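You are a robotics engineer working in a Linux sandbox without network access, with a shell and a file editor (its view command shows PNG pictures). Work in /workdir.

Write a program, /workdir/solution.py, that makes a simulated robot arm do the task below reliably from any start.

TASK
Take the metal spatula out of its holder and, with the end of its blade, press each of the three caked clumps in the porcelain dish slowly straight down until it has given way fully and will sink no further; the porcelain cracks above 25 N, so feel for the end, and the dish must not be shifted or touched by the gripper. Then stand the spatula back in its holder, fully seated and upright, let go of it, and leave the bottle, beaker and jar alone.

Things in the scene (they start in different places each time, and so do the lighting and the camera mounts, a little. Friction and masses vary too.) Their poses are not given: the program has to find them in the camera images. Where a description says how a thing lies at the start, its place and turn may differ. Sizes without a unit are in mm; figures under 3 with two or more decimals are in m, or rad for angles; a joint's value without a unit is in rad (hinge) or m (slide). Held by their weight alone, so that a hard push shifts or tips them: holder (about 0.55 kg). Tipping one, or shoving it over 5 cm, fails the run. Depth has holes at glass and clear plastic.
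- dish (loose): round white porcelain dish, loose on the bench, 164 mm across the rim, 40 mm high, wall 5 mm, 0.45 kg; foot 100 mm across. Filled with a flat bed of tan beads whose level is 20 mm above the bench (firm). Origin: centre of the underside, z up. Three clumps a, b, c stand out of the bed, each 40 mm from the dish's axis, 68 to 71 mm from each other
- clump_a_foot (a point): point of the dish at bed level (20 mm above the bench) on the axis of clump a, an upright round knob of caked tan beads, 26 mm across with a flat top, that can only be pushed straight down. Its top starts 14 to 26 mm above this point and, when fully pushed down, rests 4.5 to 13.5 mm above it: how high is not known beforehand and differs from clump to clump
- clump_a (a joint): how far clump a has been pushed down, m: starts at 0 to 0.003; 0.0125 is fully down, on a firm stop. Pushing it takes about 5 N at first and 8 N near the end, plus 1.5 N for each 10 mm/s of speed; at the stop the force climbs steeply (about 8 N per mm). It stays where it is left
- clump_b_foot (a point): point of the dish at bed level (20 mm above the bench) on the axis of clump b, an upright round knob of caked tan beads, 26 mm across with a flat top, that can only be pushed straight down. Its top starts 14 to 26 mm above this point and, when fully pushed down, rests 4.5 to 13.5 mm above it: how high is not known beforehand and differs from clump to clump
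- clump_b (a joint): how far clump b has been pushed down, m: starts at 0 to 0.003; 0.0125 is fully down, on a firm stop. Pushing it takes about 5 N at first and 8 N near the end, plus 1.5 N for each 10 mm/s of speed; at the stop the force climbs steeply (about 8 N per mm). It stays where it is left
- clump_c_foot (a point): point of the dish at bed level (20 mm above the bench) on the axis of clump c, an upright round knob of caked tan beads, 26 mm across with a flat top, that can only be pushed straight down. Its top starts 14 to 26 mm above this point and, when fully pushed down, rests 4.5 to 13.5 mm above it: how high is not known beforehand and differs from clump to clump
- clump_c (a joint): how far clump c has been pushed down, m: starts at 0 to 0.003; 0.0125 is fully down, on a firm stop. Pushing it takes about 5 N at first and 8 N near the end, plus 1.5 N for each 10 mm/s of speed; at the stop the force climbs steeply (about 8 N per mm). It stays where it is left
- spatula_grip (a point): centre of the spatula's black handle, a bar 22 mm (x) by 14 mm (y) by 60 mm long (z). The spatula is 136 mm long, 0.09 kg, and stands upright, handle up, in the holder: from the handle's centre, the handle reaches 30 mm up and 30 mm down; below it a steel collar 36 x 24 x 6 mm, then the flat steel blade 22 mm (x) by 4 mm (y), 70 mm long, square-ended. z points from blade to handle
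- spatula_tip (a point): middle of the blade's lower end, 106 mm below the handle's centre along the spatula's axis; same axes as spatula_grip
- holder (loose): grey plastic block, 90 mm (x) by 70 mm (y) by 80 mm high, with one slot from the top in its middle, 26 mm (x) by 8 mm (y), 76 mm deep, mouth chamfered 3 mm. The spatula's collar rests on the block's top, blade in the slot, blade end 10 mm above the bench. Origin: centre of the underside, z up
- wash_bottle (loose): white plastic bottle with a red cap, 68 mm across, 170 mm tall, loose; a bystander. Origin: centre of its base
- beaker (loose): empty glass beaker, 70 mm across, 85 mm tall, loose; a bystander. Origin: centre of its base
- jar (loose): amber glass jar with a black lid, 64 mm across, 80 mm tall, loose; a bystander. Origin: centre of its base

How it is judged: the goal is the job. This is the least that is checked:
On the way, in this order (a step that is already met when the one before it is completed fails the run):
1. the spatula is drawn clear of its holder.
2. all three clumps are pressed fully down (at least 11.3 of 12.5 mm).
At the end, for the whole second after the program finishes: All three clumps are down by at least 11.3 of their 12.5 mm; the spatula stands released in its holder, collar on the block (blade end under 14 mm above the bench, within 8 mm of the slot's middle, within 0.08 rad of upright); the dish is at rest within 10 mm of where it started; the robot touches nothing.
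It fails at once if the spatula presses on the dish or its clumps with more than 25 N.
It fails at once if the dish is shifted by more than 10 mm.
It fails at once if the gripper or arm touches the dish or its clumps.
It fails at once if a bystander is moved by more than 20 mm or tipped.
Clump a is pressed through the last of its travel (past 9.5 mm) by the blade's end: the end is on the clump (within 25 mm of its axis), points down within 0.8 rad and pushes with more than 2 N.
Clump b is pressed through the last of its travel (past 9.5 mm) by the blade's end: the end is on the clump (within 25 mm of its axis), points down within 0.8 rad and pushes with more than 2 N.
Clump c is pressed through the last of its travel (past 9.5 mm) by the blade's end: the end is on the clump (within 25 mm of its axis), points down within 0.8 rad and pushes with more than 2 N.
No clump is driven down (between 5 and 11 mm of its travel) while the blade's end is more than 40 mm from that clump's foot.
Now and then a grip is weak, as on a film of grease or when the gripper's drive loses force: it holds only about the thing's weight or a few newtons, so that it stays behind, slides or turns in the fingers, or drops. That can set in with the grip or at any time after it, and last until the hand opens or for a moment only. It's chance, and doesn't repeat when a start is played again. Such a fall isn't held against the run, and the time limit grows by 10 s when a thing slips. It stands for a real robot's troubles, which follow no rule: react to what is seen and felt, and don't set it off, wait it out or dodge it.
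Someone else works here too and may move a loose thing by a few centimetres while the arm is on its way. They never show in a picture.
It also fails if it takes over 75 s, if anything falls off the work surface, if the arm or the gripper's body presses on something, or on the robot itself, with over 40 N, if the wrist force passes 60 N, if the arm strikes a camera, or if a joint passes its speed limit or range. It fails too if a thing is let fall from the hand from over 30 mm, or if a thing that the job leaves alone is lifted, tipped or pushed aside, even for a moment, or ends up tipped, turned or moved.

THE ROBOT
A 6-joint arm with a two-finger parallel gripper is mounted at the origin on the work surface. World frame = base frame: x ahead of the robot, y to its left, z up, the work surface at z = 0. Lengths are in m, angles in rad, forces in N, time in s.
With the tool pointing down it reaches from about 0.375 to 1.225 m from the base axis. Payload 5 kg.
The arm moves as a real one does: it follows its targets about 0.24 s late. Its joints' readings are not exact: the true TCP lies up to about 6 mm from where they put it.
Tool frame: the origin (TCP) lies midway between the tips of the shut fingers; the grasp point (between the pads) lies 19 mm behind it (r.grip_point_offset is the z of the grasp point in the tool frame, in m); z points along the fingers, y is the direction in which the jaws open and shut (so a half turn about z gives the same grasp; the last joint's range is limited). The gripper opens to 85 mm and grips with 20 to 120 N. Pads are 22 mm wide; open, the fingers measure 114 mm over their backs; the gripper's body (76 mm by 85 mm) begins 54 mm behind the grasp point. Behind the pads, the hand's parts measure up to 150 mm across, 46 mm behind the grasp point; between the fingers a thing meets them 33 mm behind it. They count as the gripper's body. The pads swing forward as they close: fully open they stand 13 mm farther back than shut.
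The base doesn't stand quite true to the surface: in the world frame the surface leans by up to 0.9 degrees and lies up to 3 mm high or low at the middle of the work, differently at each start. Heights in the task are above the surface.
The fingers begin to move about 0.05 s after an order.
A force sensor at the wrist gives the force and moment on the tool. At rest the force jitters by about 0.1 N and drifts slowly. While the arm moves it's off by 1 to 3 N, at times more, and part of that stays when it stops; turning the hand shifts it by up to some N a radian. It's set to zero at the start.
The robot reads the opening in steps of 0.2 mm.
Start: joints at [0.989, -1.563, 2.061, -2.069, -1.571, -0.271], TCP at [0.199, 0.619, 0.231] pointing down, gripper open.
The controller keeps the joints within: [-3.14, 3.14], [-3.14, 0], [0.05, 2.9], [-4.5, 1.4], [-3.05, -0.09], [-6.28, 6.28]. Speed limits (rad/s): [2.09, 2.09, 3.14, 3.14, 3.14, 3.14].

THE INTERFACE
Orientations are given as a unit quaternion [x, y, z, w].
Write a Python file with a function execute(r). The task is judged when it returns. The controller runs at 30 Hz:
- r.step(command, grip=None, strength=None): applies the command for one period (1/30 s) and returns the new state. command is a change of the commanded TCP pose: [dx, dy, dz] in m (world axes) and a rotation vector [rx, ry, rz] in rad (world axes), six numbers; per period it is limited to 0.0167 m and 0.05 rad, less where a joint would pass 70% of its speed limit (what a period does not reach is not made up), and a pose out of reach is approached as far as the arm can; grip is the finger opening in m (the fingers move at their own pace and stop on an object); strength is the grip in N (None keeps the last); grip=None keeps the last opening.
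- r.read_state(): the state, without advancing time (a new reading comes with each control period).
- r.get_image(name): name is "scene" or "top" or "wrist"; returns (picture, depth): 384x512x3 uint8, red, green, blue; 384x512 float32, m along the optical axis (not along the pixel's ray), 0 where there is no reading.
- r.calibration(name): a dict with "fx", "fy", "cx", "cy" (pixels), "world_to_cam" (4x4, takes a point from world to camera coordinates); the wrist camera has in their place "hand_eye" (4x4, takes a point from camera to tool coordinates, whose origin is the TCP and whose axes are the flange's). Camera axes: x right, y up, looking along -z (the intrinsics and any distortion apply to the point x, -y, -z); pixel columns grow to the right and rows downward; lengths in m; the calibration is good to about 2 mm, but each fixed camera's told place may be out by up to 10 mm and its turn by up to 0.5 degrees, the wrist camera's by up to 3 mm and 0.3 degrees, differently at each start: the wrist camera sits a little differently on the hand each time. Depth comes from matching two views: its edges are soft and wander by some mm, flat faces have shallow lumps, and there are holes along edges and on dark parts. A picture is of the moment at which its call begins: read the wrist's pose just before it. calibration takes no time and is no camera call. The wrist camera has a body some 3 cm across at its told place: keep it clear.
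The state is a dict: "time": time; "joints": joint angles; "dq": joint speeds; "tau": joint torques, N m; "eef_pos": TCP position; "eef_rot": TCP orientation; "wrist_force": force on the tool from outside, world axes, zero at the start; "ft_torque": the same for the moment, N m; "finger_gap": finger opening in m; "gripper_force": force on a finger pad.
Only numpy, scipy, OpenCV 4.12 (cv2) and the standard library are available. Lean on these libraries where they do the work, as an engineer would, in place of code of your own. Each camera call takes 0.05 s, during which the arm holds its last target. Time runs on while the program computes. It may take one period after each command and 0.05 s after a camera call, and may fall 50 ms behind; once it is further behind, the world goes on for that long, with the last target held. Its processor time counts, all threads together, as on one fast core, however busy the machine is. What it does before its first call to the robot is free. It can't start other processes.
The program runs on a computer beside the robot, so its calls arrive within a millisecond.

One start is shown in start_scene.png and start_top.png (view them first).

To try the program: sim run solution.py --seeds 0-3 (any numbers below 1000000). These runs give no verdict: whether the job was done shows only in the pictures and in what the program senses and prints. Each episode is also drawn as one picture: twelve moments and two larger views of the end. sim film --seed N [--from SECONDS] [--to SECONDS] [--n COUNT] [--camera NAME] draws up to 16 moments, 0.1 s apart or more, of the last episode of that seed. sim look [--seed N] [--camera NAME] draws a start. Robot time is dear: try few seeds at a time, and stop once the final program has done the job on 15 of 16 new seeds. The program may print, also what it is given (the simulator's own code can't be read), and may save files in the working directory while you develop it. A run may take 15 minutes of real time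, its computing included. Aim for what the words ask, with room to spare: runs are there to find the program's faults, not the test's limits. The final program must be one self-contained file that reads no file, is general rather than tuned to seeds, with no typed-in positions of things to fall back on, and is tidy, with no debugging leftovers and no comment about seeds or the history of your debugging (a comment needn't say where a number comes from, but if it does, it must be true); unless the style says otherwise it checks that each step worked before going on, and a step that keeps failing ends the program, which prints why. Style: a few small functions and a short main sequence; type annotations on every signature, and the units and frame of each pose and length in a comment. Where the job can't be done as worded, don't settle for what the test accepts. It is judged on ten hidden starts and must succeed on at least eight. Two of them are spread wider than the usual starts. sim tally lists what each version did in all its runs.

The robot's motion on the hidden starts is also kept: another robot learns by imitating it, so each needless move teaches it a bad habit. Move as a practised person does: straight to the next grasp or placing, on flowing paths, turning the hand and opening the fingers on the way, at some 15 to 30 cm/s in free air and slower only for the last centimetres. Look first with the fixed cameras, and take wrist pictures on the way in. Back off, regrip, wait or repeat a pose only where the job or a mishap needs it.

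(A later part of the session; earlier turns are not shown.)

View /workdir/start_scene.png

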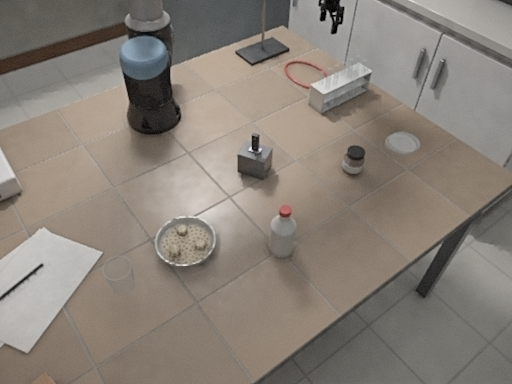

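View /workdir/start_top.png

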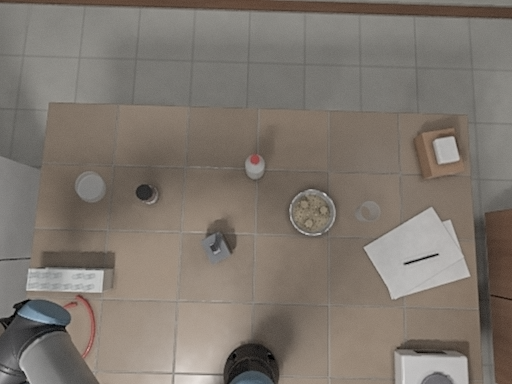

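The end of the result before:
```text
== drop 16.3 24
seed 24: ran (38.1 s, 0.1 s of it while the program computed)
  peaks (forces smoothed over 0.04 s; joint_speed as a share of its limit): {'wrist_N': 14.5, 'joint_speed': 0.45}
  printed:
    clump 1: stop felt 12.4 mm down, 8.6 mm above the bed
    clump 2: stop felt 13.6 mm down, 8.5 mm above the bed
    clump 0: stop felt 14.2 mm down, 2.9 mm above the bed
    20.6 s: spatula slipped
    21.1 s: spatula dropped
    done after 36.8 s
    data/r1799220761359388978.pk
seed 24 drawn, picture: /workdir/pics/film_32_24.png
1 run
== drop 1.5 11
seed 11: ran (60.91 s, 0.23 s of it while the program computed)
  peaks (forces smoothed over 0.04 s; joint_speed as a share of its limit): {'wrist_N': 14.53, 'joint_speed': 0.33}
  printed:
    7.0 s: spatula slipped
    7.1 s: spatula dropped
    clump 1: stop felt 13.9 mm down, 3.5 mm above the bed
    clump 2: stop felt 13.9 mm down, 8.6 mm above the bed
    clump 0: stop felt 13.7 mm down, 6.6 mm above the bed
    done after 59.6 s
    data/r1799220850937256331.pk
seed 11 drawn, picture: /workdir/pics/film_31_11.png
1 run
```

View /workdir/pics/film_32_24.png

```bash
cd /workdir; sed -n '1,/^def survey/p' solution.py | head -420; awk 'length>120' solution.py | wc -l
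```

```bash
cd /workdir; sed -n '421,/^def survey/p' solution.py; awk 'length>120' solution.py
```

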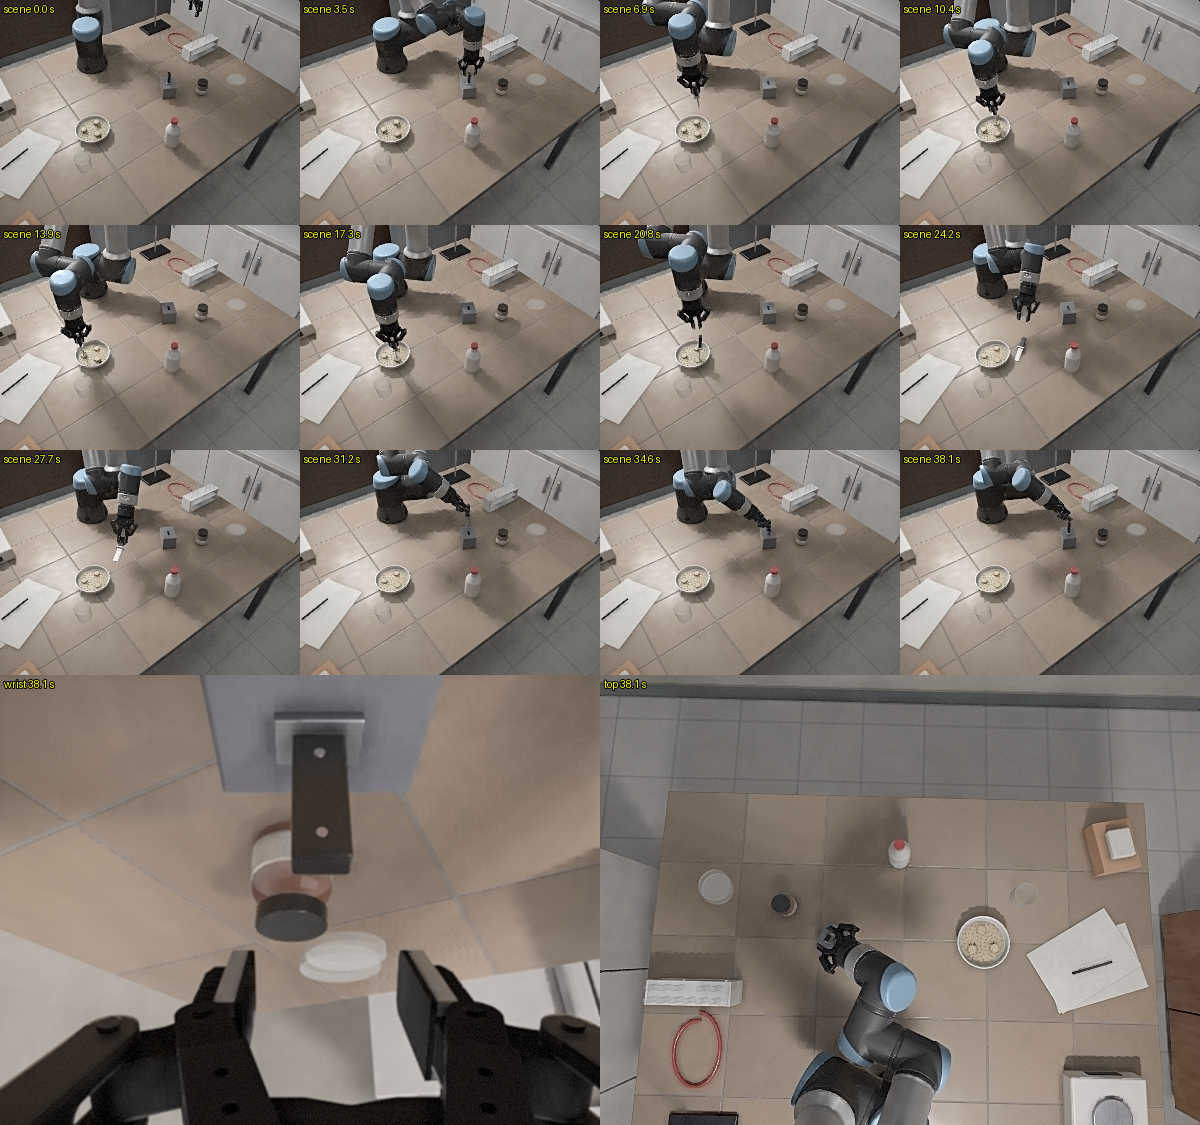

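```text
"""Press three caked clumps down with a spatula, then stand it back in its holder.

Lengths are in m, angles in rad, forces in N, times in s. A Pose is a 4x4 matrix and is in the
world frame unless a comment says otherwise. The spatula's frame has its origin at the middle of
the blade's end, x across the blade and z towards the handle. Motions are given as poses of that
frame; an empty hand moves as if it held the spatula.
"""
from collections.abc import Callable, Iterator
from contextlib import suppress
from dataclasses import dataclass, field, replace
from itertools import product
from typing import Any

import cv2
import numpy as np
from scipy.optimize import least_squares
from scipy.spatial import KDTree
from scipy.spatial.transform import Rotation

Array = np.ndarray
Pose = np.ndarray

# Blade, collar and handle as boxes: centres and half sizes, m, spatula frame.
BOX_CENTRES = np.array([[0, 0, 0.035], [0, 0, 0.073], [0, 0, 0.106]])
BOX_HALVES = np.array([[0.011, 0.002, 0.035], [0.018, 0.012, 0.003], [0.011, 0.007, 0.030]])
SPATULA_LENGTH = 0.136                   # m
HOLDER_SIZE = np.array([0.090, 0.070])   # m, along the holder's x and y
HOLDER_HEIGHT = 0.080                    # m above the bench
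SEAT_DEPTH = 0.070                       # m from the holder's top down to the seated blade's end
RIM_RADIUS = 0.079                       # m, middle of the dish's rim
CLUMP_RING = 0.040                       # m from the dish's axis to each clump's
HIGHEST_CLUMP = 0.026                    # m above the bed, assumed until the wrist camera has measured
MIN_TRAVEL = 0.008                       # m that a clump must at least have sunk to be at its stop

# The spatula in the usual grip, tool frame: held deep, the handle's end a little short of the palm.
USUAL_GRIP = np.array([[1, 0, 0, 0], [0, -1, 0, 0], [0, 0, -1, 0.0893], [0, 0, 0, 1.0]])
OPENING = 0.045        # m between the pads on the way to the handle
STRENGTH = 80.0        # N
PICKUP_OPENING = 0.034  # m between the pads on the way to a fallen spatula
# Room that fingers, knuckles, body and wrist with camera need: lowest x, highest x, half width in y
# and foremost z, m, tool frame.
HAND_ROOM = [(-0.013, 0.013, 0.032, 0.002), (-0.022, 0.022, 0.062, -0.038),
             (-0.045, 0.045, 0.080, -0.060), (-0.065, 0.100, 0.080, -0.115)]

# Grips on a fallen spatula: slants between it and the fingers (rad), and places along it (m from the
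# blade's end). With the first it can be stood in the holder; with the second only moved.
STANDING_GRIPS = ([0.05, 0.45, 0.8, 0.95], [0.106, 0.122])
MOVING_GRIPS = ([1.45, 1.15, 1.7, 2.0, 2.3], [0.106, 0.122, 0.052, 0.032, 0.012])

PERIOD = 1 / 30        # s
SPEED = 0.28           # m/s in free air
ACCELERATION = 0.7     # m/s^2
TURN_RADIUS = 0.25     # m; a turn of 1 rad counts as a move of this length
INNER_RADIUS = 0.43    # m from the base axis; paths bend to stay outside it
STOP_LOAD = 12.5       # N; above what moves a clump, half of what cracks the dish
TRIES = 4

# Speeds when feeling downwards: heights above the lowest point allowed (m), and speeds there (m/s).
PRESS_PACE = ([0.0], [0.006])
SLOT_PACE = ([0.005, 0.020, 0.056, 0.065], [0.006, 0.090, 0.090, 0.014])


class Failure(Exception):
    """A step did not work."""


class Slipped(Exception):
    """The spatula has moved in the fingers, or the fingers have lost their force."""


class Dropped(Exception):
    """The spatula is no longer in the fingers."""


# ---------------------------------------------------------------- geometry

def pose_of(rotation: Array, position: Array) -> Pose:
    """Pose from a 3x3 rotation and a position (m)."""
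    pose = np.eye(4)
    pose[:3, :3], pose[:3, 3] = rotation, position
    return pose


def upright(position: Array, heading: Array, up: Array) -> Pose:
    """Pose at `position` (m, world) with z along `up` and x as near `heading` as can be."""
    side = np.cross(up, heading)
    side /= np.linalg.norm(side)
    return pose_of(np.column_stack([np.cross(side, up), side, up]), position)


def raised(pose: Pose, height: float) -> Pose:
    """`pose` moved by `height` (m) along its own z."""
    return pose_of(pose[:3, :3], pose[:3, 3] + height * pose[:3, 2])


def height_over(pose: Pose, base: Pose) -> float:
    """How far (m) `pose` lies from `base` along the z of `base`."""
    return float((pose[:3, 3] - base[:3, 3]) @ base[:3, 2])


def transform(pose: Pose, points: Array) -> Array:
    """Points (m) in the frame of `pose`, expressed in the frame that `pose` is given in."""
    return points @ pose[:3, :3].T + pose[:3, 3]


def difference(goal: Pose, pose: Pose) -> Array:
    """Shift (m) and turn (rad times TURN_RADIUS) from `pose` to `goal`, in their common frame."""
    turn = Rotation.from_matrix(goal[:3, :3] @ pose[:3, :3].T).as_rotvec()
    return np.r_[goal[:3, 3] - pose[:3, 3], TURN_RADIUS * turn]


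def displaced(pose: Pose, change: Array) -> Pose:
    """`pose` after a `change` of the kind that difference() returns."""
    turn = cv2.Rodrigues(change[3:] / TURN_RADIUS)[0]
    return pose_of(turn @ pose[:3, :3], pose[:3, 3] + change[:3])


def nearest_on_path(start: Array, end: Array, points: Array) -> Array:
    """For each of `points`, the nearest point of a straight path (all xy, m, world)."""
    path = end - start
    share = np.clip((points - start) @ path / (path @ path + 1e-9), 0, 1)
    return start + share[..., None] * path


def around_base(start: Pose, goal: Pose) -> Pose:
    """`goal`, or a pose farther out to head for as long as the straight way passes too near the base."""
    inmost = nearest_on_path(start[:2, 3], goal[:2, 3], np.zeros(2))
    radius = np.linalg.norm(inmost)
    if radius > min(INNER_RADIUS, np.linalg.norm(goal[:2, 3]) - 0.01):
        return goal
    return displaced(goal, np.r_[3 * (INNER_RADIUS / radius - 1) * inmost, 0, 0, 0, 0])


# ---------------------------------------------------------------- perception

@dataclass
class View:
    """One depth picture."""
    points: Array   # m, world
    height: Array   # m of each point above the bench
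    up: Array       # the bench's normal, world


@dataclass
class Dish:
    """Where the dish and its three clumps are."""
    centre: Array   # m, world, at the level of the bed
    up: Array       # the bench's normal, world
    phase: float    # rad about world z, from world x to clump 0
    tops: Array     # m above the bed, per clump; NaN where hidden

    def clump(self, index: int, height: float) -> Array:
        """The point (m, world) on a clump's axis, `height` (m) above the bed."""
        angle = self.phase + index * 2 * np.pi / 3
        spoke = upright(self.centre, np.array([np.cos(angle), np.sin(angle), 0]), self.up)
        return transform(spoke, np.array([CLUMP_RING, 0, height]))


def deproject(depth: Array, lens: dict, stride: int) -> Array:
    """The valid pixels of a depth picture as points (m, camera frame)."""
    depth = depth[::stride, ::stride]
    rows, columns = np.nonzero(depth)
    z = depth[rows, columns]
    return np.column_stack([(stride * columns - lens["cx"]) / lens["fx"] * z,
                            (lens["cy"] - stride * rows) / lens["fy"] * z, -z])


def view_of(points: Array) -> View:
    """Fit the bench's plane to points (m, world) and measure their heights from it."""
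    points = points[(points[:, 2] > -0.05) & (points[:, 0] > 0.2)]
    sample = points[points[:, 2] < 0.04][::10]
    if len(sample) < 50:
        return View(points[:0], np.zeros(0), np.array([0, 0, 1.0]))
    basis = np.c_[sample[:, :2], np.ones(len(sample))]
    plane = np.array([0, 0, np.percentile(sample[:, 2], 25)])
    for band in (0.010, 0.006, 0.004):
        near = abs(sample[:, 2] - basis @ plane) < band
        plane = np.linalg.lstsq(basis[near], sample[near, 2], rcond=None)[0]
    up = np.r_[-plane[:2], 1]
    return View(points, points @ up - plane[2], up / np.linalg.norm(up))


def clusters(points: Array, cell: float) -> Iterator[Array]:
    """Groups of points (m, world) that hang together seen from above on a grid of `cell` (m)."""
    if len(points) == 0:
        return
    cells = ((points[:, :2] - points[:, :2].min(0)) / cell).astype(int)
    grid = np.zeros(cells.max(0) + 1, np.uint8)
    grid[tuple(cells.T)] = 1
    labels = cv2.connectedComponents(grid)[1][tuple(cells.T)]
    for label in np.flatnonzero(np.bincount(labels) >= 60):
        yield points[labels == label]


def solid(points: Array) -> Array:
    """Wrist camera points (m) without the thin trails that depth leaves along edges."""
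    return points[KDTree(points).query(points, k=[9])[0][:, 0] < 0.005]


def find_holder(view: View, heading: Array, tolerance: float) -> Pose | None:
    """The slot's mouth, x to the side of `heading`: a top face of the holder's size within `tolerance` (m)."""
    best = None
    for face in clusters(view.points[abs(view.height - HOLDER_HEIGHT) < tolerance], 0.005):
        _, (first, second), degrees = cv2.minAreaRect(face[:, :2].astype(np.float32))
        angle = np.radians(degrees + 90 * (first < second))
        axis = np.array([np.cos(angle), np.sin(angle), 0])
        frame = upright(face.mean(0), np.copysign(1, axis @ heading) * axis, view.up)
        low, level, high = np.percentile(transform(np.linalg.inv(frame), face), [0.2, 50, 99.8], axis=0)
        error = abs((high - low)[:2] - HOLDER_SIZE).max()
        if error < tolerance and (best is None or error < best[0]):
            middle = np.r_[(low + high)[:2] / 2, level[2]]
            best = error, pose_of(frame[:3, :3], transform(frame, middle))
    return None if best is None else best[1]


def find_seated(view: View, mouth: Pose) -> Pose | None:
    """The spatula's pose if it stands seated in a slot at or near `mouth`, from the end of its handle."""
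    seat = raised(mouth, -SEAT_DEPTH)
    local = transform(np.linalg.inv(seat), view.points[view.height > 0.13])
    end = local[(abs(local - [0, 0, SPATULA_LENGTH]) < [0.05, 0.05, 0.004]).all(1)]
    if len(end) < 30:
        return None
    low, high = np.percentile(end[:, :2], [3, 97], axis=0)
    if abs(high - low - 2 * BOX_HALVES[2, :2]).max() > 0.007:
        return None
    return pose_of(seat[:3, :3], transform(seat, np.r_[(low + high) / 2, 0]))


def find_dish(view: View) -> Dish | None:
    """The dish from its round rim, and the clumps from what stands out of the bed."""
    for blob in clusters(view.points[(view.height > 0.012) & (view.height < 0.05)], 0.005):
        centre, radius = cv2.minEnclosingCircle(blob[:, :2].astype(np.float32))
        if not 0.07 < radius < 0.15:
            continue
        level = blob @ view.up
        rim = blob[level > np.percentile(level, 70), :2]
        rim = rim[::1 + len(rim) // 400]
        if radius > 0.095:    # something lies against the dish
            centre = np.median(blob[:, :2], axis=0)
        centre = least_squares(lambda c: np.linalg.norm(rim - c, axis=1) - RIM_RADIUS,
                               centre, loss="cauchy", f_scale=0.003, max_nfev=15).x
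        spokes = (blob[:, :2] - centre) @ [1, 1j]
        inner = abs(spokes) < 0.056
        ring = (rim - centre) @ [1, 1j]
        sectors = np.unique(np.degrees(np.angle(ring[abs(abs(ring) - RIM_RADIUS) < 0.006])) // 10)
        if inner.mean() < 0.3 or len(sectors) < 18:
            continue
        bed = np.median(level[inner])
        knobs = spokes[inner & (level > bed + 0.004)]
        phase = np.angle(np.sum(knobs ** 3)) / 3
        on_top = [level[abs(spokes - CLUMP_RING * np.exp(1j * (phase + i * 2 * np.pi / 3))) < 0.009]
                  for i in range(3)]
        enough = max(8, 0.6 * max(map(len, on_top)))
        tops = np.array([np.median(top) - bed if len(top) >= enough else np.nan for top in on_top])
        return Dish(np.r_[centre, (bed - centre @ view.up[:2]) / view.up[2]], view.up, phase, tops)
    return None


def spatula_distance(points: Array, pose: Pose) -> Array:
    """Signed distance (m) of points from the surface of a spatula at `pose`, in their frame."""
    beyond = abs(((points - pose[:3, 3]) @ pose[:3, :3])[:, None] - BOX_CENTRES) - BOX_HALVES
    return (np.linalg.norm(np.maximum(beyond, 0), axis=2) + np.minimum(beyond.max(2), 0)).min(1)


def match(points: Array, pose: Pose, scale: float) -> float:
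    """Share of the points that lie within about `scale` (m) of a spatula at `pose`."""
    return float(np.mean(1 / (1 + (spatula_distance(points, pose) / scale) ** 2)))


def fit_spatula(points: Array, guess: Pose, free: list[int]) -> Pose:
    """Fit the spatula to points (m), changing only the `free` parts of a displaced() about the handle."""
    handle = raised(guess, BOX_CENTRES[2, 2])

    def pose(change: Array) -> Pose:
        return raised(displaced(handle, change @ np.eye(6)[free]), -BOX_CENTRES[2, 2])

    return pose(least_squares(lambda change: spatula_distance(points, pose(change)), np.zeros(len(free)),
                              loss="cauchy", f_scale=0.001, x_scale=0.01, ftol=1e-3, max_nfev=15).x)


def find_in_hand(points: Array, last: Pose) -> Pose | None:
    """The spatula's pose from the points between the pads; `points` (m) and poses in the tool frame."""
    points = points[(abs(points - [0, 0, -0.005]) < [0.04, 0.004, 0.048]).all(1)]
    if np.sum(points[:, 2] < 0.005) < 25:
        return None
    points = points[::1 + len(points) // 250]
    slide_and_turn = [0, 2, 4]
    fits = [fit_spatula(points, last, slide_and_turn)]
    if match(points, fits[0], 0.002) < 0.75:
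        pad = pose_of(np.eye(3), np.array([0, 0, -0.019]))
        guesses = [displaced(pad, np.array([0, 0, 0, 0, turn * TURN_RADIUS, 0])) @ np.linalg.inv(pad)
                   @ raised(last, slide) for turn in np.arange(-0.9, 1, 0.15) for slide in np.arange(-0.04, 0.041, 0.008)]
        guesses.sort(key=lambda guess: -match(points[::3], guess, 0.004))
        fits += [fit_spatula(points, guess, slide_and_turn) for guess in guesses[:2]]
    best = max(fits, key=lambda fit: match(points, fit, 0.002))
    on_spatula = points[abs(spatula_distance(points, best)) < 0.002]
    return fit_spatula(on_spatula, best, slide_and_turn) if len(on_spatula) >= 20 else None


def coverage(view: View, pose: Pose) -> float:
    """Share of the upper side of a spatula at `pose` that the picture shows where it should be."""
    upper = int(abs(pose[2, 1]) > abs(pose[2, 0]))
    shares = np.zeros((3, 16, 3))    # of each box's half size
    shares[..., upper] = np.sign(pose[2, upper])
    shares[..., [1 - upper, 2]] = list(product((-0.6, 0.6), np.linspace(-0.9, 0.9, 8)))
    surface = transform(pose, (BOX_CENTRES[:, None] + shares * BOX_HALVES[:, None]).reshape(-1, 3))
    near = view.points[(view.height > 0.003) & (np.linalg.norm(view.points - surface.mean(0), axis=1) < 0.1)]
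    return float(np.mean(KDTree(near).query(surface)[0] < 0.003))


def find_fallen(view: View, mouth: Pose, dish: Dish) -> Pose | None:
    """The pose of a spatula that lies on the bench, the dish or the holder."""
    xy = view.points[:, :2]
    ground = np.interp(np.linalg.norm(xy - dish.centre[:2], axis=1),     # m above the bench
                       [0.056, 0.076, 0.086, 0.090], [0.024, 0.043, 0.043, 0.005])
    for index in range(3):
        ground[np.linalg.norm(xy - dish.clump(index, 0)[:2], axis=1) < 0.018] = 0.024 + dish.tops[index]
    on_holder = (abs(transform(np.linalg.inv(mouth), view.points)[:, :2]) < HOLDER_SIZE / 2 + 0.006).all(1)
    ground[on_holder] = HOLDER_HEIGHT + 0.005
    loose = solid(view.points[view.height > ground])
    tall = solid(view.points[(view.height > 0.11) & (view.height < 0.18)])
    fits = []
    for blob in clusters(loose[KDTree(tall[:, :2]).query(loose[:, :2])[0] > 0.006], 0.004):
        points = blob[::1 + len(blob) // 200]
        middle = points.mean(0)
        axis = np.linalg.svd(points - middle, full_matrices=False)[2][0]
        side = np.cross(axis, view.up)
        if not 0.04 < np.ptp(points @ axis) < 0.16 or np.ptp(points @ side) > 0.07:
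            continue
        for z, heading in product((axis, -axis), (view.up, side)):
            end = middle + z * np.percentile((points - middle) @ z, 99) - 0.005 * view.up
            fit = fit_spatula(points, upright(end - SPATULA_LENGTH * z, heading, z), list(range(6)))
            fits.append((min(match(points, fit, 0.002), coverage(view, fit)), fit))
    score, best = max(fits, key=lambda fit: fit[0], default=(0, None))
    return best if score > 0.75 else None


def filled(points: Array) -> Array:
    """Points (m, world), and more below each down to the bench: what lies under a surface counts as solid."""
    return np.vstack([points[points[:, 2] > drop - 0.01] - [0, 0, drop] for drop in np.arange(0, 0.2, 0.025)])


def hand_fits(tool: Pose, points: Array) -> bool:
    """Whether the hand at `tool` is clear of points (m, world)."""
    x, y, z = transform(np.linalg.inv(tool), points).T
    inside = [(x > low) & (x < high) & (abs(y) < half) & (z < front) for low, high, half, front in HAND_ROOM]
    return np.any(inside, axis=0).sum() < 8


def plan_pickup(lying: Pose, points: Array, slants: list[float], places: list[float]) -> Pose | None:
    """The first grip that has room on a spatula `lying` among points (m, world), as the spatula's pose in
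    the tool frame. `slants`: rad between fingers and spatula; `places`: m from the blade's end."""
    reach = np.linalg.norm(points[:, :2] - lying[:2, 3], axis=1) < np.where(points[:, 2] > 0.02, 0.4, 0.17)
    points = filled(points[reach & (spatula_distance(points, lying) > 0.008)])
    upper = int(abs(lying[2, 1]) > abs(lying[2, 0]))
    top, axis = np.copysign(1, lying[2, upper]) * np.eye(3)[upper], np.eye(3)[2]
    for slant, depth, place in product(slants, (0.012, 0.007, 0.004, 0.001, -0.003), places):
        z = -np.cos(slant) * axis - np.sin(slant) * top
        hand = upright(place * axis + depth * z, top, z)    # spatula frame, the camera uppermost
        tool = lying @ hand
        wrist = raised(tool, -0.3)[:2, 3]
        if tool[2, 2] < -0.57 and np.linalg.norm(wrist) > 0.33 and hand_fits(tool, points):
            return np.linalg.inv(hand)
    return None


def open_bench(view: View, near: Array) -> Array:
    """A point (m, world) of bare bench within easy reach, with room about it and not far from `near`."""
    bench = view.points[abs(view.height) < 0.007]
    cells = ((bench[:, :2] - bench[:, :2].min(0)) / 0.015).astype(int)
    grid = np.zeros(cells.max(0) + 1, np.uint8)
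    grid[tuple(cells.T)] = 1
    room = 0.015 * cv2.distanceTransform(grid, cv2.DIST_L2, 5)[tuple(cells.T)]
    in_reach = abs(np.linalg.norm(bench[:, :2], axis=1) - 0.58) < 0.12
    return bench[np.argmax(in_reach + np.minimum(room, 0.13) - 0.1 * np.linalg.norm(bench - near, axis=1))]


# ---------------------------------------------------------------- the robot

class Arm:
    """Smooth motion, the hand and the cameras."""

    def __init__(self, robot: Any) -> None:
        self.robot = robot
        self.state = robot.read_state()
        self.command = self.tool()      # commanded tool pose
        self.velocity = np.zeros(6)     # of the command, m/s, as in difference()
        self.held = USUAL_GRIP          # the spatula's pose, tool frame
        self.holding = False
        self.weak = False               # the fingers hold the spatula but have lost their force
        self.opening = OPENING          # m, commanded
        self.stepped = self.looked = self.time
        self.lens = robot.calibration("wrist")
        self.hand_eye = np.array(self.lens["hand_eye"])
        self.centre_camera()

    @property
    def time(self) -> float:
        return self.state["time"]

    @property
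    def force(self) -> Array:
        """N, world."""
        return np.asarray(self.state["wrist_force"])

    @property
    def slanted(self) -> bool:
        """Whether the spatula is held much otherwise than in the usual grip."""
        return np.linalg.norm(difference(self.held, USUAL_GRIP)[3:]) > 0.35 * TURN_RADIUS

    def tool(self) -> Pose:
        return pose_of(Rotation.from_quat(self.state["eef_rot"]).as_matrix(), self.state["eef_pos"])

    def tip(self) -> Pose:
        """The spatula's measured pose."""
        return self.tool() @ self.held

    def aim(self) -> Pose:
        """The spatula's commanded pose."""
        return self.command @ self.held
1
```

```text

    def steer(self, goal: Pose, speed: float = SPEED) -> float:
        """Move the spatula's frame towards `goal` for a period; returns the way (m) left to command."""
        self.state = self.robot.read_state()
        elapsed = float(np.clip(self.time - self.stepped + PERIOD, PERIOD, 0.085))
        way = difference(goal, self.aim())
        length = np.linalg.norm(way) + 1e-9
        wanted = way / length * min(speed, np.sqrt(1.4 * ACCELERATION * length), length / 0.09)
        change = wanted - self.velocity
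        self.velocity += change * min(1, ACCELERATION * elapsed / (np.linalg.norm(change) + 1e-9))
        self.send(displaced(self.aim(), self.velocity * elapsed))
        return length

    def halt(self) -> None:
        """Take back the motion that the arm has yet to make."""
        self.velocity = np.zeros(6)
        self.send(raised(self.tip(), 0.0002))

    def send(self, pose: Pose) -> None:
        """Command the spatula's frame to `pose`, as far as one period allows."""
        step = difference(pose @ np.linalg.inv(self.held), self.command)
        step /= max(1, np.linalg.norm(step[:3]) / 0.016, np.linalg.norm(step[3:]) / (0.035 * TURN_RADIUS))
        self.state = self.robot.step(np.r_[step[:3], step[3:] / TURN_RADIUS], grip=self.opening, strength=STRENGTH)
        self.command, self.stepped = displaced(self.command, step), self.time
        at_rest = np.linalg.norm(step) < 1e-5 and abs(self.state["dq"]).max() < 0.005
        if at_rest and np.linalg.norm(difference(self.command, self.tool())) > 0.003:
            self.command = self.tool()    # the controller has cut earlier steps short
        if self.holding and self.state["finger_gap"] < 0.008:
            raise Dropped
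        was_weak, self.weak = self.weak, self.holding and self.state["gripper_force"] < 0.5 * STRENGTH
        if self.weak and not was_weak:
            raise Slipped

    def move(self, goal: Pose, speed: float = SPEED, near: float = 0.001) -> None:
        """Move until the spatula's frame is measured within `near` (m) of `goal`."""
        deadline = self.time + 3 + np.linalg.norm(difference(goal, self.tip())) / speed
        while np.linalg.norm(difference(goal, self.tip())) > near:
            self.steer(goal, speed)
            if self.time > deadline:
                raise Failure("the arm does not reach its goal")

    def open(self, gap: float) -> None:
        """Let go, opening the fingers to `gap` (m)."""
        self.holding, self.opening = False, gap
        here, deadline = self.aim(), self.time + 1
        while self.state["finger_gap"] < gap - 0.004:
            self.steer(here)
            if self.time > deadline:
                raise Failure("the fingers do not open")

    def close(self) -> bool:
        """Grip; True if the handle is firmly between the pads, whose place there is then measured."""
        here, deadline = self.aim(), self.time + 0.8
        self.opening = 0.0
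        while self.state["gripper_force"] < 0.7 * STRENGTH and self.time < deadline:
            self.steer(here)
        held = find_in_hand(self.wrist_points(), self.held)
        self.holding = (held is not None and 0.010 < self.state["finger_gap"] < 0.026
                        and self.state["gripper_force"] > 0.5 * STRENGTH)
        if self.holding:
            self.held = held
        return self.holding

    def wrist_points(self) -> Array:
        """Take a wrist picture; its points (m, tool frame)."""
        self.state = self.robot.read_state()
        self.looked = self.time
        return transform(self.hand_eye, deproject(self.robot.get_image("wrist")[1], self.lens, 2))

    def centre_camera(self) -> None:
        """Correct the wrist camera's place sideways: the open pads lie evenly about the TCP."""
        points = self.wrist_points()
        y = points[(abs(points - [0, 0, -0.03]) < [0.007, 0.05, 0.01]).all(1), 1]
        if min(np.sum(y > 0), np.sum(y < 0)) > 20:
            self.hand_eye[1, 3] -= (np.median(y[y > 0]) + np.median(y[y < 0])) / 2

    def look(self) -> View:
        """What the wrist camera sees beyond the hand. Checks the grip in the same picture."""
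        points = self.wrist_points()
        between = (abs(points[:, 1]) < self.state["finger_gap"] / 2 - 0.005) & (points[:, 2] > -0.05)
        beyond = between | (points[:, 2] > 0.003)
        if self.holding:
            self.check_grip(points)
            close_by = np.flatnonzero(beyond & (abs(points[:, 1]) < 0.025))
            beyond[close_by] = spatula_distance(points[close_by], self.held) > 0.003
        return view_of(transform(self.tool(), points[beyond]))

    def check_grip(self, points: Array) -> None:
        """Raise if wrist `points` (m, tool frame) show that the spatula has moved in the fingers or gone."""
        held = find_in_hand(points, self.held)
        if held is None:
            raise Dropped
        shift = np.linalg.norm(held[:3, 3] - self.held[:3, 3])
        if shift > 0.0015:    # more than the measurement's noise
            self.held = held
        if shift > 0.003:
            raise Slipped

    def look_from(self, camera: str) -> View:
        """What a fixed camera sees."""
        lens = self.robot.calibration(camera)
        points = deproject(self.robot.get_image(camera)[1], lens, 1)
        return view_of(transform(np.linalg.inv(lens["world_to_cam"]), points))


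# ---------------------------------------------------------------- motions

def swoop(arm: Arm, goal: Pose, level: float, sight: Callable[[View], Pose | None]) -> None:
    """Fly at world z `level` (m) and curve down onto `goal`, following what `sight` makes of the
    wrist pictures on the way in. Does not come down on a goal it has not seen."""
    seen, deadline = False, arm.time + 10
    detours = [(-0.07, 0, 0.03), (0.04, 0.08, 0), (0, -0.16, 0)]    # m, tool axes: for a view past the hand
    while arm.time < deadline:
        way = difference(goal, arm.tip())
        drop = height_over(arm.tip(), goal)
        aside = np.linalg.norm(way[:3] + drop * goal[:3, 2]) + 0.2 * np.linalg.norm(way[3:])
        if seen and aside < 0.0015 and abs(drop) < 0.002:
            return
        if aside < 0.2 and arm.time - arm.looked > 0.25 and (not seen or np.linalg.norm(way) > 0.015):
            sighted = sight(arm.look())
            if sighted is not None:
                goal, seen = sighted, True
                continue
            if not seen and aside < 0.002 and abs(arm.tip()[2, 3] - level) < 0.005 and detours:
                x, y, up = detours.pop(0)
                goal = displaced(goal, np.r_[arm.tool()[:2, :2] @ [x, y], 0, 0, 0, 0])
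                level += up
        clearance = max(level - goal[2, 3], 0)
        target = raised(goal, np.clip(3 * (aside - 0.004), 0, clearance) if seen else clearance)
        arm.steer(around_base(arm.aim(), target) if aside > 0.2 else target)
    raise Failure("the arm does not reach its goal" if seen else "the wrist camera does not find its target")


def rise(arm: Arm, level: float, check_at: float) -> None:
    """Start a flight: lift the blade's end to world z `level` (m), checking the grip `check_at` (m) up.
    A spatula that leans is turned upright on the way."""
    start = arm.tip()
    if start[2, 3] > level - check_at:
        return
    lean = Rotation.align_vectors([0, 0, 1], start[:3, 2])[0]
    goal = pose_of(lean.as_matrix() @ start[:3, :3], start[:3, 3]) if lean.magnitude() > 0.05 else start
    goal, checked, deadline = raised(goal, level + 0.004 - start[2, 3]), False, arm.time + 5
    while not checked or arm.aim()[2, 3] < level - 0.004:
        arm.steer(goal)
        if not checked and arm.tip()[2, 3] > start[2, 3] + check_at:
            arm.look()
            checked = True
        if arm.time > deadline:
            raise Failure("the arm does not rise")


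def feel_down(arm: Arm, goal: Pose, pace: tuple[list[float], list[float]], limit: float) -> bool:
    """Lower the spatula towards `goal`; halts and returns True once its load climbs steeply past `limit` (N)."""
    forces, deadline = [arm.force[2]], np.inf
    while arm.time < deadline:
        if arm.steer(goal, np.interp(height_over(arm.aim(), goal), *pace)) < 0.0005:
            deadline = min(deadline, arm.time + 0.3)    # the arm lags behind its command
        forces.append(arm.force[2])
        load = forces[-1] - np.median(forces[:7])
        steep = forces[-1] - min(forces[-6:]) > 2.5
        if load > (limit if steep else limit + 4):
            arm.halt()
            return True
    return False


# ---------------------------------------------------------------- the job

@dataclass
class Job:
    """What is known of the bench and of the work done."""
    overview: View      # from a fixed camera, at the start
    mouth: Pose         # of the holder's slot
    dish: Dish
    obstacles: Array    # points on things taller than the holder, m, world
    start_tops: Array = field(default_factory=lambda: np.full(3, np.nan))   # m above the bed
    pressed: set[int] = field(default_factory=set)

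    def see_holder(self, view: View) -> bool:
        """Update the holder from a wrist picture; False if it is not in full view."""
        mouth = find_holder(view, self.mouth[:3, 0], 0.005)
        if mouth is not None:
            self.mouth = mouth
        return mouth is not None

    def see_dish(self, view: View) -> bool:
        """Update the dish from a wrist picture; False until the wrist camera has seen it.
        With a clump hidden, a picture only counts if it brings news."""
        dish = find_dish(view)
        news = dish is not None and (np.isnan(self.start_tops).any() or
                                     np.linalg.norm(dish.centre - self.dish.centre) > 0.006)
        if dish is not None and np.isfinite(dish.tops).sum() >= (2 if news else 3):
            thirds = round((self.dish.phase - dish.phase) / (2 * np.pi / 3))
            tops = np.roll(dish.tops, -thirds)
            self.start_tops = np.fmax(self.start_tops, tops)
            self.dish = Dish(dish.centre, dish.up, dish.phase + thirds * 2 * np.pi / 3,
                             np.where(np.isnan(tops), self.dish.tops, tops))
        return bool(np.isfinite(self.start_tops).any())

    def over_clump(self, index: int, height: float) -> Pose:
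        """The spatula upright on a clump's axis, `height` (m) above the bed, turned as in the holder."""
        return upright(self.dish.clump(index, height), self.mouth[:3, 0], self.dish.up)

    def in_dish(self, point: Array) -> bool:
        """Whether `point` (m, world) is over the bed and below, or barely above, the rim."""
        offset = point - self.dish.centre
        return bool(np.linalg.norm(offset[:2]) < 0.06 and offset[2] < 0.04)

    def flight_level(self, start: Array, end: Array) -> float:
        """World z (m) at which the blade's end clears all that stands near a path (m, world)."""
        xy = self.obstacles[:, :2]
        near = np.linalg.norm(xy - nearest_on_path(start[:2], end[:2], xy), axis=1) < 0.06
        return self.obstacles[near, 2].max(initial=self.mouth[2, 3]) + 0.038


def survey(arm: Arm) -> Job:
                   @ raised(last, slide) for turn in np.arange(-0.9, 1, 0.15) for slide in np.arange(-0.04, 0.041, 0.008)]
```

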